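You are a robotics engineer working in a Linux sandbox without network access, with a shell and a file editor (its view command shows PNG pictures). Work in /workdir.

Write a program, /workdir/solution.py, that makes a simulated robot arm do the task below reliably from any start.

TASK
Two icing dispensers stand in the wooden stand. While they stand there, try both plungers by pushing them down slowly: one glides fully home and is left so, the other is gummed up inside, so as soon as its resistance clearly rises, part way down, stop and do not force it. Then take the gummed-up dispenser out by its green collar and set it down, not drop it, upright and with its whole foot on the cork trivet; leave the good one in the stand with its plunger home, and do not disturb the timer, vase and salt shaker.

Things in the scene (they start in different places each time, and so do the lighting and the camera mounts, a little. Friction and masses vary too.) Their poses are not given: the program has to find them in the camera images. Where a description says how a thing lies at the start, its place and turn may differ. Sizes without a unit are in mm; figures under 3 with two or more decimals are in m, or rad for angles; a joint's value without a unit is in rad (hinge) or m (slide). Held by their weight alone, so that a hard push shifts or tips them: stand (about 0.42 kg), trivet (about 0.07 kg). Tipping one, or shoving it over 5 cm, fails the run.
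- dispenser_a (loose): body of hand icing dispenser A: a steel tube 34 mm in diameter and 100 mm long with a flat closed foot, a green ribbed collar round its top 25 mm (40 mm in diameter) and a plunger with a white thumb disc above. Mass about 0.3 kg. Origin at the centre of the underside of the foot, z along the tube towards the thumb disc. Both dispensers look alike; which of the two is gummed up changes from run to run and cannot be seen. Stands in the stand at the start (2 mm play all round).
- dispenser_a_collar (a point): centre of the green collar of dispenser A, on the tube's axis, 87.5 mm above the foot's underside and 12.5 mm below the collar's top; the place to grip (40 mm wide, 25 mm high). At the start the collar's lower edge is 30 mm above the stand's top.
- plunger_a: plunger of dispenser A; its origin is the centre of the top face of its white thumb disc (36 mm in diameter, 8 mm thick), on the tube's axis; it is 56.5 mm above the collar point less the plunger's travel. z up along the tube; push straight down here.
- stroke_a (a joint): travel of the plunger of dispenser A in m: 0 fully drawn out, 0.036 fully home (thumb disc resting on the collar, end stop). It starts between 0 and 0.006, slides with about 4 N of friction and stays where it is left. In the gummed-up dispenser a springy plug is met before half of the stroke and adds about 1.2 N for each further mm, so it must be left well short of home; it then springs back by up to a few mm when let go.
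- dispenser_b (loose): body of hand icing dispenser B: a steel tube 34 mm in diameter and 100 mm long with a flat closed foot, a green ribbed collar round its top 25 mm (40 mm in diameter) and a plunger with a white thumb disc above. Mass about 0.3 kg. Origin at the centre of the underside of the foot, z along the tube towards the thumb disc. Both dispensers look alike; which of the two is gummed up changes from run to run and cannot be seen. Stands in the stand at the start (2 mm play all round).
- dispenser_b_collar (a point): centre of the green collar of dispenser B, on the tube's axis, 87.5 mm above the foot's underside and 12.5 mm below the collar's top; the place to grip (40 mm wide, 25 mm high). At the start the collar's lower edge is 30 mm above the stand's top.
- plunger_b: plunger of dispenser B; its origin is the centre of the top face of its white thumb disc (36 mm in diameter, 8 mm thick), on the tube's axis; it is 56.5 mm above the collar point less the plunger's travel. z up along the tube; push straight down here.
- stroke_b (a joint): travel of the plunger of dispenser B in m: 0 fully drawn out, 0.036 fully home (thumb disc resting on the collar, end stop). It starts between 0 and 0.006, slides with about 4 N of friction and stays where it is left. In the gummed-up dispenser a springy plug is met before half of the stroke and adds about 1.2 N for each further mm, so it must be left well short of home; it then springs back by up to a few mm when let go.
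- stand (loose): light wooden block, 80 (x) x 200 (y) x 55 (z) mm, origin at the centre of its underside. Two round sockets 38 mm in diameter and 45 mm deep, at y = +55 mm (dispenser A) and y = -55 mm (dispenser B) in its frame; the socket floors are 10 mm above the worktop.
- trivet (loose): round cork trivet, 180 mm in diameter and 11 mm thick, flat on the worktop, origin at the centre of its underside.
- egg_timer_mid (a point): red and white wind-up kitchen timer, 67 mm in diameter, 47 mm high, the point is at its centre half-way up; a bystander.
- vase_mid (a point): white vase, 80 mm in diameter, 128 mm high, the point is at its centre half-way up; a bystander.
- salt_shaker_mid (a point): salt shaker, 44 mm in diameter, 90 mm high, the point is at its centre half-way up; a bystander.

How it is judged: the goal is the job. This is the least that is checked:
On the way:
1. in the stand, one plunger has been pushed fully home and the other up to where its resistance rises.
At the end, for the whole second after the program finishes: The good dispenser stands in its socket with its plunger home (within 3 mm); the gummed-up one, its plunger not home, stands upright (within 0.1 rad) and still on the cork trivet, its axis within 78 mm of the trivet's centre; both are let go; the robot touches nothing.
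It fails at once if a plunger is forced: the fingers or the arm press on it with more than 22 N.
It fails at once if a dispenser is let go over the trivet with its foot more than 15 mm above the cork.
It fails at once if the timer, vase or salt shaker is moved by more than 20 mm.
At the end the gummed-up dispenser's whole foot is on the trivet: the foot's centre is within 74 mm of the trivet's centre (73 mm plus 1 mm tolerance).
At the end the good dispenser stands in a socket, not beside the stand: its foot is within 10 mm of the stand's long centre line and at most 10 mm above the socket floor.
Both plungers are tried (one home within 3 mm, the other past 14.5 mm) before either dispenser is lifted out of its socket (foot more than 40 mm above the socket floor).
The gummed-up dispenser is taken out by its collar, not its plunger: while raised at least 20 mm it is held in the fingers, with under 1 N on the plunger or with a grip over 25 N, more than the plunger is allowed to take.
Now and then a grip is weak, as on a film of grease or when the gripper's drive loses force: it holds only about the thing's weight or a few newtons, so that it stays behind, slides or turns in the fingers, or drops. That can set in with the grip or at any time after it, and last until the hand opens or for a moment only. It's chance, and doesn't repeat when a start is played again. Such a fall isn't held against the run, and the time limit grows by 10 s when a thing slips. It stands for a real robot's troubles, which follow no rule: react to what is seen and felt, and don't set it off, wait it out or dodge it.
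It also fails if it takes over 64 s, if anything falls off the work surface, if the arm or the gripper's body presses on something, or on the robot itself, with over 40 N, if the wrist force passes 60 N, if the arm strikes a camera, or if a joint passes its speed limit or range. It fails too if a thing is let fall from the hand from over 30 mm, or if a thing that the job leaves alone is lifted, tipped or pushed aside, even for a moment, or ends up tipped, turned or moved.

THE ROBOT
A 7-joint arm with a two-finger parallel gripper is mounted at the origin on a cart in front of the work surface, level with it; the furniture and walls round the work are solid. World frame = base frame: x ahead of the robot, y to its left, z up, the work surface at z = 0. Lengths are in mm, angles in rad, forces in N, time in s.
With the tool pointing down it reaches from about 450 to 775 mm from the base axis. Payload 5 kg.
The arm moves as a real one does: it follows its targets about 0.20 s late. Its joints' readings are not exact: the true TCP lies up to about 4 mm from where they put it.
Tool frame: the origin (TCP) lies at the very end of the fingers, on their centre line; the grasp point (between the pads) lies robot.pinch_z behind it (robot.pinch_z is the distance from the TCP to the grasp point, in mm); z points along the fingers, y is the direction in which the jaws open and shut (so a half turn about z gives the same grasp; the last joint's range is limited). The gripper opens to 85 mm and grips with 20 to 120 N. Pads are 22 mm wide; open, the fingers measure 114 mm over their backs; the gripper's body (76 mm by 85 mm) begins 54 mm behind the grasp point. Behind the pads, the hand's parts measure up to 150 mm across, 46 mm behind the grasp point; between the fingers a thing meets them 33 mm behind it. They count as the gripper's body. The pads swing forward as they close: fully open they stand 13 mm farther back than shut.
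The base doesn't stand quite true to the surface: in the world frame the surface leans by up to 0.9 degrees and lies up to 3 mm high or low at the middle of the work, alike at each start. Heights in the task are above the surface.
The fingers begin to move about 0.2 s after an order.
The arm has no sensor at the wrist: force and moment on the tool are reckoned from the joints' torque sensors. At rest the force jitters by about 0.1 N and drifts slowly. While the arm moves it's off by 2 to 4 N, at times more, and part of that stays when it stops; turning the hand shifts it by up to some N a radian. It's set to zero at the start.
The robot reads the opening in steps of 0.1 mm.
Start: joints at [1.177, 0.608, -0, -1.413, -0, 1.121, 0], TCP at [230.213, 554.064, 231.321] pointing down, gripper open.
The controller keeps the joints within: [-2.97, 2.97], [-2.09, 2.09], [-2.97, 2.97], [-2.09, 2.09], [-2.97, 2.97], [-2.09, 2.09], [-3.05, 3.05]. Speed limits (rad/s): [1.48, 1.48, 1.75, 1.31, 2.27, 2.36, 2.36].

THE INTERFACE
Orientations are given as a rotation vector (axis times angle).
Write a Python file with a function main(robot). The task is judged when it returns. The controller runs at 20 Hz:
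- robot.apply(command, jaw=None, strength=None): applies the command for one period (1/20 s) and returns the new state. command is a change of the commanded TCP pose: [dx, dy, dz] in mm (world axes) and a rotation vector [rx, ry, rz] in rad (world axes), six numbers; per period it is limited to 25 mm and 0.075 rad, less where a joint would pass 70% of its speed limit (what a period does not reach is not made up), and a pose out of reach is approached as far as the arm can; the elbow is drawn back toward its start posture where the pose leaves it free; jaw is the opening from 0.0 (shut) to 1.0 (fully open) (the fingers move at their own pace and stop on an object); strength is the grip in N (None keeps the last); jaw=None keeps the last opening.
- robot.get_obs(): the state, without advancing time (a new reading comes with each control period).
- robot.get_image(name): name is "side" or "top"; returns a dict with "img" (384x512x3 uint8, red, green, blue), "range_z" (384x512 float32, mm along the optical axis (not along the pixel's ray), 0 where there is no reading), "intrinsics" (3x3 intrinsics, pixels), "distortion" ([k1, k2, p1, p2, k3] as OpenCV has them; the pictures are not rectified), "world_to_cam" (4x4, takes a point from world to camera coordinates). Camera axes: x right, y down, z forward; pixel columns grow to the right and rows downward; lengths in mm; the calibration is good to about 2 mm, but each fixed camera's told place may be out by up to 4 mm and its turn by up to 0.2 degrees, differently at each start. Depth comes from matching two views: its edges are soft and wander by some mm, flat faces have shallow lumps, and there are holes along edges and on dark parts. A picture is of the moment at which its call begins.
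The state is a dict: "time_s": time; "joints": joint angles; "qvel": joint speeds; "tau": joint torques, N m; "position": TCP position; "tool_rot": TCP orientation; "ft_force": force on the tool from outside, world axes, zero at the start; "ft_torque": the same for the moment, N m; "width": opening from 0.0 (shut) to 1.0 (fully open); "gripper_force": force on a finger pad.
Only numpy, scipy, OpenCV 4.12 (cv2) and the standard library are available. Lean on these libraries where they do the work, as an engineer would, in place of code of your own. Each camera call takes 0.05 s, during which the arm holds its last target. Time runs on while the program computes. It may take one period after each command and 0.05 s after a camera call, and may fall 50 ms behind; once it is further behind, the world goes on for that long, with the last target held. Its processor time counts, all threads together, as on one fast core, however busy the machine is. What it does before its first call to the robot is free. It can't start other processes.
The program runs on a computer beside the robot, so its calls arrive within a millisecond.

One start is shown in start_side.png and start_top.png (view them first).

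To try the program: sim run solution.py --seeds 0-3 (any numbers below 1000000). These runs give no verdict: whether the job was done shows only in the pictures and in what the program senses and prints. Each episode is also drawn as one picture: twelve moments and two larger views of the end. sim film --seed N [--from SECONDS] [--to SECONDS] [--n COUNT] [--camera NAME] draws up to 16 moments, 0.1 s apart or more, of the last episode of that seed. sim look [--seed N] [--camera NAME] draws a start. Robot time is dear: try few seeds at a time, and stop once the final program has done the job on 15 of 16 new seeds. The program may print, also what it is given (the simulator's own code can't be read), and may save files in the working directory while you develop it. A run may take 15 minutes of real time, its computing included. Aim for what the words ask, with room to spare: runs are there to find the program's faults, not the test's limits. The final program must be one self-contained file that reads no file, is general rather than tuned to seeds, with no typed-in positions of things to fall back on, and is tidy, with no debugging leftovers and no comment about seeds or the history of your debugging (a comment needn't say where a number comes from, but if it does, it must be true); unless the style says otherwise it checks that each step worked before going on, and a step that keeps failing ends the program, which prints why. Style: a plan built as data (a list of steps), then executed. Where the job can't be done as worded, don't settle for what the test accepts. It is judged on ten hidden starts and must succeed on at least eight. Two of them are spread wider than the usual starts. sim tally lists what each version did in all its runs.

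View /workdir/start_side.png

View /workdir/start_top.png

```bash
cd /workdir; ls -la; sim --help; sim run --help; sim look --help; sim film --help; nproc; python3 -c "import matplotlib"
```

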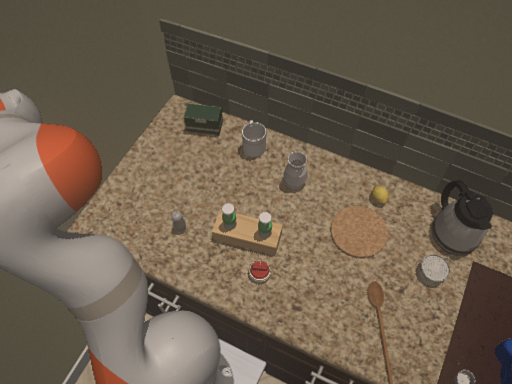

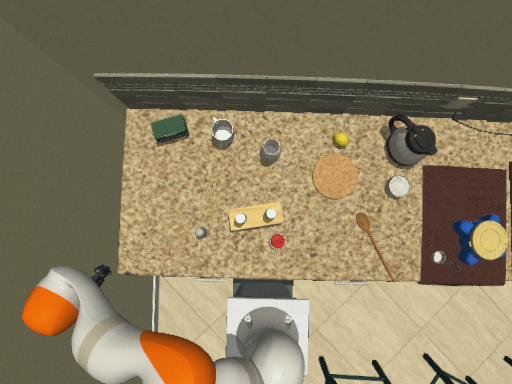

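```text
total 628
drwxr-xr-x  3 agent agent   4096 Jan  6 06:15 .
drwxr-xr-x 23 root  root    4096 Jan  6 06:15 ..
drwxr-xr-x  2 agent agent   4096 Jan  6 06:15 pics
-rw-r--r--  1 agent agent 296596 Jan  1  1970 start_side.png
-rw-r--r--  1 agent agent 328289 Jan  1  1970 start_top.png
usage: sim [-h] {run,look,film,tally} ...

positional arguments:
  {run,look,film,tally}

options:
  -h, --help            show this help message and exit
usage: sim run [-h] [--seeds SEEDS] [--film] program

positional arguments:
  program

options:
  -h, --help     show this help message and exit
  --seeds SEEDS
  --film
usage: sim look [-h] [--seed SEED] [--camera CAMERA]

options:
  -h, --help       show this help message and exit
  --seed SEED
  --camera CAMERA
usage: sim film [-h] [--seed SEED] [--from START] [--to STOP] [--n N]
                [--camera CAMERA]

options:
  -h, --help       show this help message and exit
  --seed SEED
  --from START
  --to STOP
  --n N
  --camera CAMERA
4
Traceback (most recent call last):
  File "<string>", line 1, in <module>
    import matplotlib
ModuleNotFoundError: No module named 'matplotlib'
```

```bash
cd /workdir; mkdir -p dev; cat > dev/cap.py <<'E'
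import numpy as np, pickle, time, os
def main(robot):
    print([a for a in dir(robot) if not a.startswith('_')], robot.pinch_z)
    o=robot.get_obs(); print(o)
    d={'obs':o}
    for n in ('top','side'):
        d[n]=[robot.get_image(n) for _ in range(3)]
    for n in ('top','side'):
        print({k:v for k,v in d[n][0].items() if k not in('img','range_z')})
    i=0
    while os.path.exists(f'/workdir/dev/cap{i}.pkl'): i+=1
    pickle.dump(d,open(f'/workdir/dev/cap{i}.pkl','wb')); print('saved',i)
E
sim run dev/cap.py --seeds 0-1; ls dev pics; sim tally
```

```text
seed 0: ran (1.6 s)
  peaks (forces smoothed over 0.04 s; joint_speed as a share of its limit): {'wrist_N': 0.02, 'joint_speed': 0.0}
  printed:
    ['Unreachable', 'apply', 'get_image', 'get_obs', 'pinch_z'] 18.700000000000003
    {'time_s': 0.0, 'joints': array([ 1.17698778e+00,  6.07793387e-01,  2.34909683e-05, -1.41319504e+00,
            4.55442200e-08,  1.12056878e+00,  2.30271705e-05]), 'qvel': array([-0.00141221, -0.00043991, -0.00095412,  0.00016106,  0.00035866,
            0.00182107,  0.00013511]), 'tau': array([-3.03051008e-01, -5.78984044e+01, -5.75832593e-01,  2.39551292e+01,
           -6.50857019e-01,  5.00286960e-03,  8.84176950e-03]), 'position': array([230.21269104, 554.07786923, 231.32684733]), 'tool_rot': array([-2.61308425e+00, -1.74390400e+00, -3.45790257e-05]), 'ft_force': array([0., 0., 0.]), 'ft_torque': array([-0.00357694, -0.0023137 , -0.00538029]), 'gripper_force': 0.0, 'width': 0.9998360655737705}
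    {'intrinsics': array([[367.48065827,   0.        , 255.4167158 ],
           [  0.        , 367.48065827, 190.27132231],
           [  0.        ,   0.        ,   1.        ]]), 'distortion': array([-0.09811229,  0.        ,  0.        ,  0.        ,  0.        ]), 'world_to_cam': array([[ 4.11854684e-03, -9.99989899e-01,  1.79989534e-03,
             7.94654967e+01],
           [-9.98399086e-01, -4.21351885e-03, -5.64048834e-02,
             5.66124005e+02],
           [ 5.64118976e-02, -1.56470771e-03, -9.98406355e-01,
             1.39778514e+03],
           [ 0.00000000e+00,  0.00000000e+00,  0.00000000e+00,
             1.00000000e+00]])}
    {'intrinsics': array([[439.71953947,   0.        , 255.4932271 ],
           [  0.        , 439.71953947, 196.78922705],
           [  0.        ,   0.        ,   1.        ]]), 'distortion': array([-0.11403459,  0.        ,  0.        ,  0.        ,  0.        ]), 'world_to_cam': array([[ 4.29103485e-01, -9.03136561e-01, -1.46475862e-02,
            -1.83313482e+02],
           [-7.79389393e-01, -3.62014344e-01, -5.11368545e-01,
             5.00773677e+02],
           [ 4.56532993e-01,  2.30846198e-01, -8.59236673e-01,
             1.15442118e+03],
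           [ 0.00000000e+00,  0.00000000e+00,  0.00000000e+00,
             1.00000000e+00]])}
    saved 1
seed 1: ran (1.6 s)
  peaks (forces smoothed over 0.04 s; joint_speed as a share of its limit): {'wrist_N': 0.02, 'joint_speed': 0.0}
  printed:
    ['Unreachable', 'apply', 'get_image', 'get_obs', 'pinch_z'] 18.700000000000003
    {'time_s': 0.0, 'joints': array([ 1.17700261e+00,  6.07806981e-01,  2.80394289e-06, -1.41320981e+00,
            4.23590501e-06,  1.12060801e+00, -6.29288070e-06]), 'qvel': array([-1.22898104e-03,  2.54314554e-05,  1.43651283e-03,  1.24505767e-03,
            5.15944178e-04,  8.69945593e-04,  4.94096488e-04]), 'tau': array([-3.01767228e-01, -5.78888518e+01, -5.71240338e-01,  2.39665005e+01,
           -6.42347735e-01,  8.67171529e-03,  8.69220237e-03]), 'position': array([230.20638112, 554.05830542, 231.31337303]), 'tool_rot': array([ 2.61307672e+00,  1.74394685e+00, -4.67261557e-05]), 'ft_force': array([0., 0., 0.]), 'ft_torque': array([ 0.00530933, -0.01214749,  0.00359396]), 'gripper_force': 0.0, 'width': 0.9998360655737705}
    {'intrinsics': array([[367.48065827,   0.        , 255.4167158 ],
           [  0.        , 367.48065827, 190.27132231],
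           [  0.        ,   0.        ,   1.        ]]), 'distortion': array([-0.09811229,  0.        ,  0.        ,  0.        ,  0.        ]), 'world_to_cam': array([[-1.93422773e-02, -9.99785652e-01,  7.38412990e-03,
             7.15016899e+01],
           [-9.99311761e-01,  1.90982410e-02, -3.18003337e-02,
             5.31847623e+02],
           [ 3.16524935e-02, -7.99413873e-03, -9.99466965e-01,
             1.40880616e+03],
           [ 0.00000000e+00,  0.00000000e+00,  0.00000000e+00,
             1.00000000e+00]])}
    {'intrinsics': array([[439.71953947,   0.        , 255.4932271 ],
           [  0.        , 439.71953947, 196.78922705],
           [  0.        ,   0.        ,   1.        ]]), 'distortion': array([-0.11403459,  0.        ,  0.        ,  0.        ,  0.        ]), 'world_to_cam': array([[ 4.34483841e-01, -9.00655433e-01, -6.60168692e-03,
            -1.95231870e+02],
           [-7.88040365e-01, -3.76587689e-01, -4.87005231e-01,
             4.93282799e+02],
           [ 4.36137793e-01,  2.16798299e-01, -8.73374103e-01,
             1.17846077e+03],
           [ 0.00000000e+00,  0.00000000e+00,  0.00000000e+00,
             1.00000000e+00]])}
    saved 0
2 run
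dev:
cap.py
cap0.pkl
cap1.pkl

pics:
version 1, dev/cap.py: 2 runs, on seeds 0-1; peak wrist force 0 N, highest fall 0 mm, largest shift of a thing to be left alone 0 mm
The program as it stands hasn't run.
```

```bash
cd /workdir; for s in 2 3 4 5 6 7; do sim look --seed $s; done; ls pics
cat > dev/view.py <<'E'
import pickle,numpy as np,cv2,sys
def cloud(f):
    h,w=f['range_z'].shape
    u,v=np.meshgrid(np.arange(w),np.arange(h))
    n=cv2.undistortPoints(np.stack([u,v],-1).reshape(-1,1,2).astype(float),f['intrinsics'],f['distortion']).reshape(h,w,2)
    z=f['range_z']; P=np.dstack([n*z[...,None],z]); T=np.linalg.inv(f['world_to_cam'])
    W=P@T[:3,:3].T+T[:3,3]; W[z==0]=np.nan
    return W
if __name__=='__main__':
  d=pickle.load(open(sys.argv[1],'rb'))
  rows=[]
  for n in('top','side'):
    f=d[n][0]; W=cloud(f)
    print(np.linalg.inv(f['world_to_cam'])[:3,3])
    x0,y0=(180,120) if n=='top' else (160,140)
    sl=np.s_[y0:y0+160,x0:x0+240]
    z=np.nan_to_num(W[...,2],nan=-20)
    c=cv2.applyColorMap(np.clip((z+20)/190*255,0,255).astype(np.uint8),cv2.COLORMAP_TURBO)
    rows.append(np.hstack([cv2.resize(a[sl],None,fx=4,fy=4,interpolation=cv2.INTER_NEAREST) for a in(f['img'][...,::-1],c)]))
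    print(np.nanmedian(np.abs(d[n][0]['range_z']-d[n][1]['range_z'])[sl]))
  cv2.imwrite('dev/v.png',np.vstack(rows))
E
python3 dev/view.py dev/cap1.pkl
```

View /workdir/dev/v.png

```text
picture: /workdir/pics/look_1.png
picture: /workdir/pics/look_2.png
picture: /workdir/pics/look_3.png
picture: /workdir/pics/look_4.png
picture: /workdir/pics/look_5.png
picture: /workdir/pics/look_6.png
look_1.png
look_2.png
look_3.png
look_4.png
look_5.png
look_6.png
[ 486.03869491   84.03719339 1427.34669087]
3.0997925
[ -58.07321192 -250.76359461 1245.31582383]
3.0792236
```

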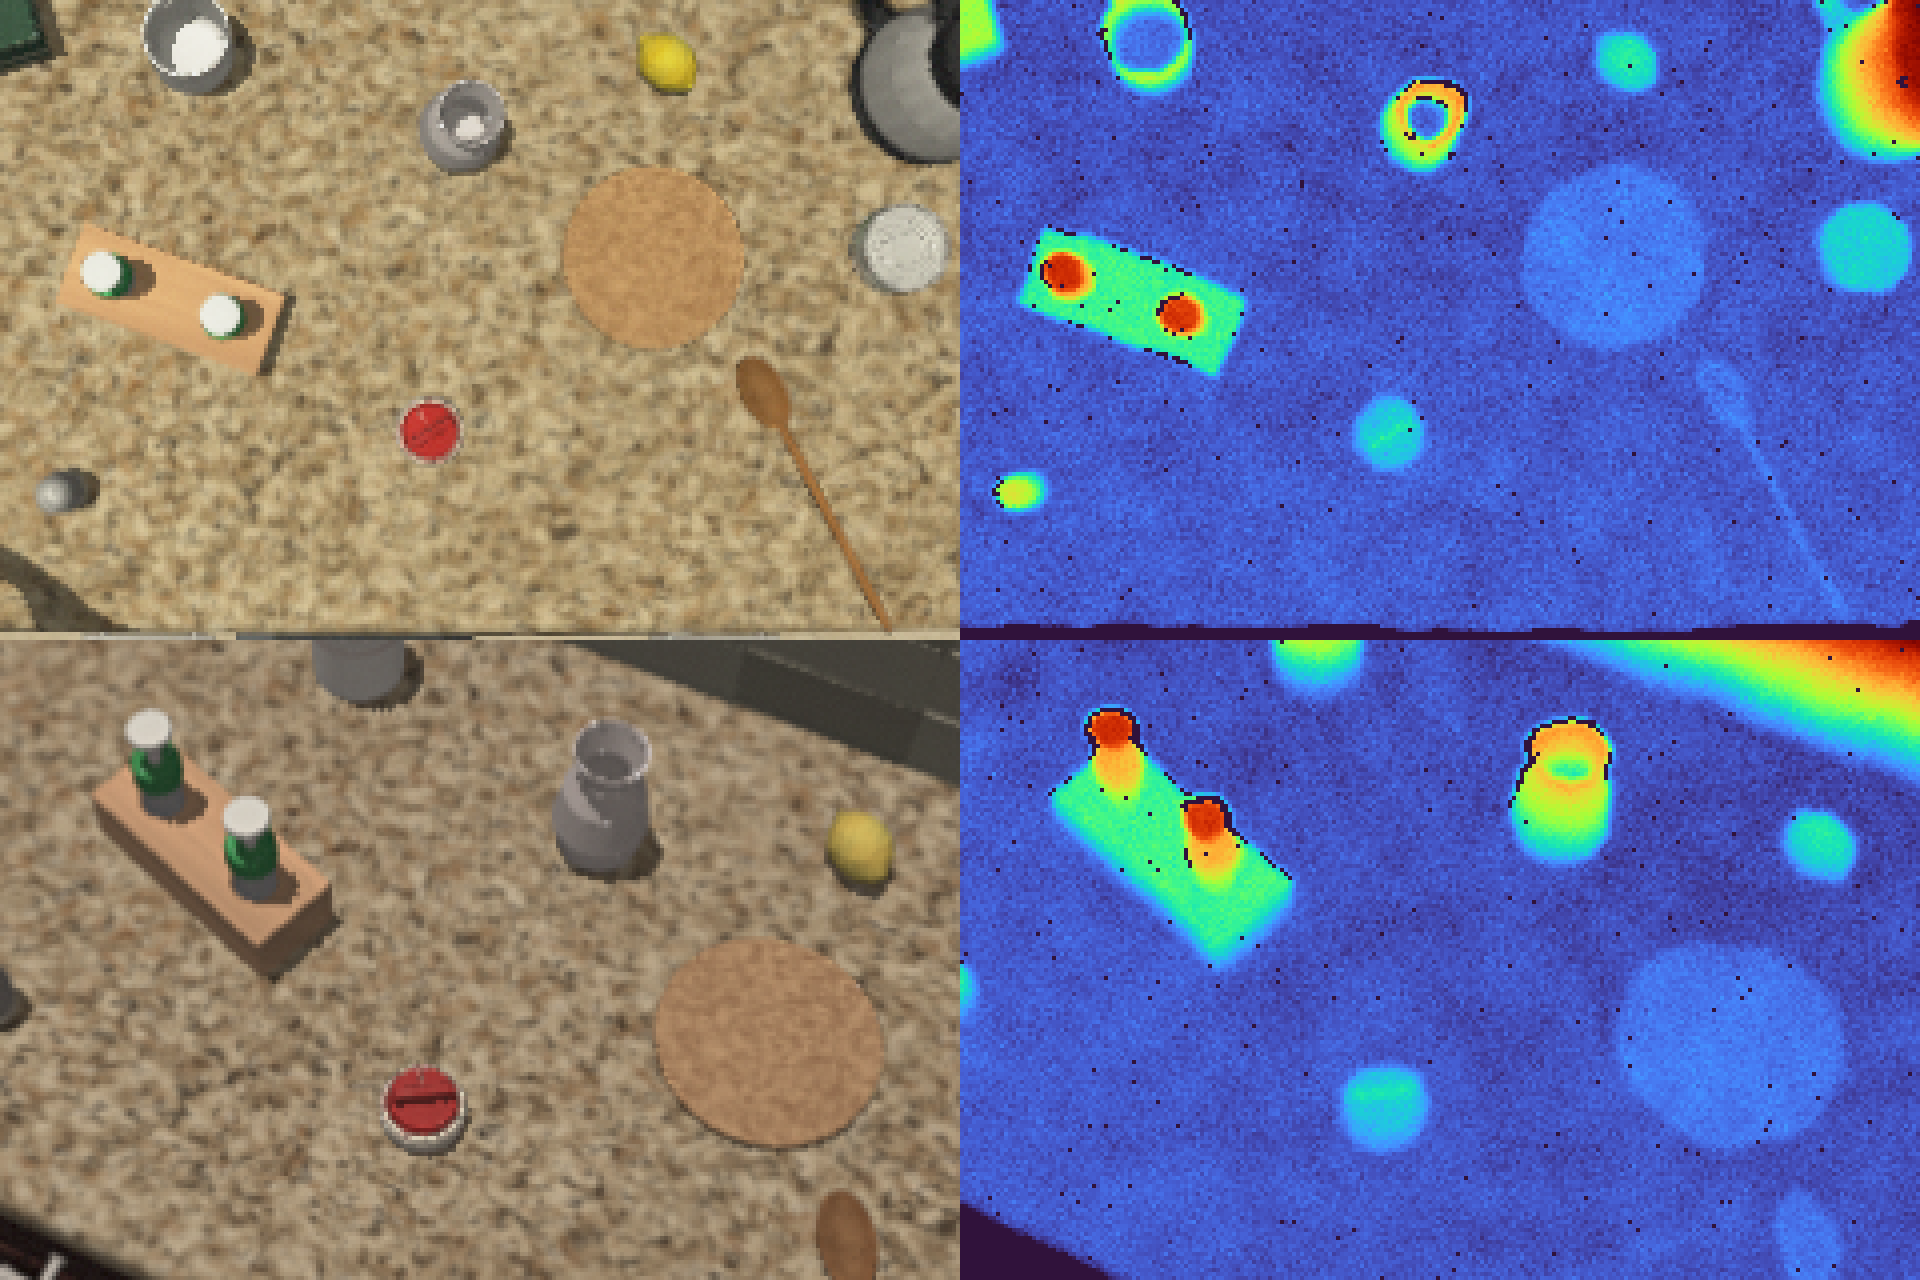

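```bash
cd /workdir; python3 -c "
import cv2,numpy as np
a=[cv2.imread(f'pics/look_{i}.png') for i in range(1,7)]
print(a[0].shape)
cv2.imwrite('dev/v.png',np.vstack([np.hstack(a[i:i+2]) for i in (0,2,4)]))"
```

View /workdir/dev/v.png

```text
(384, 512, 3)
```

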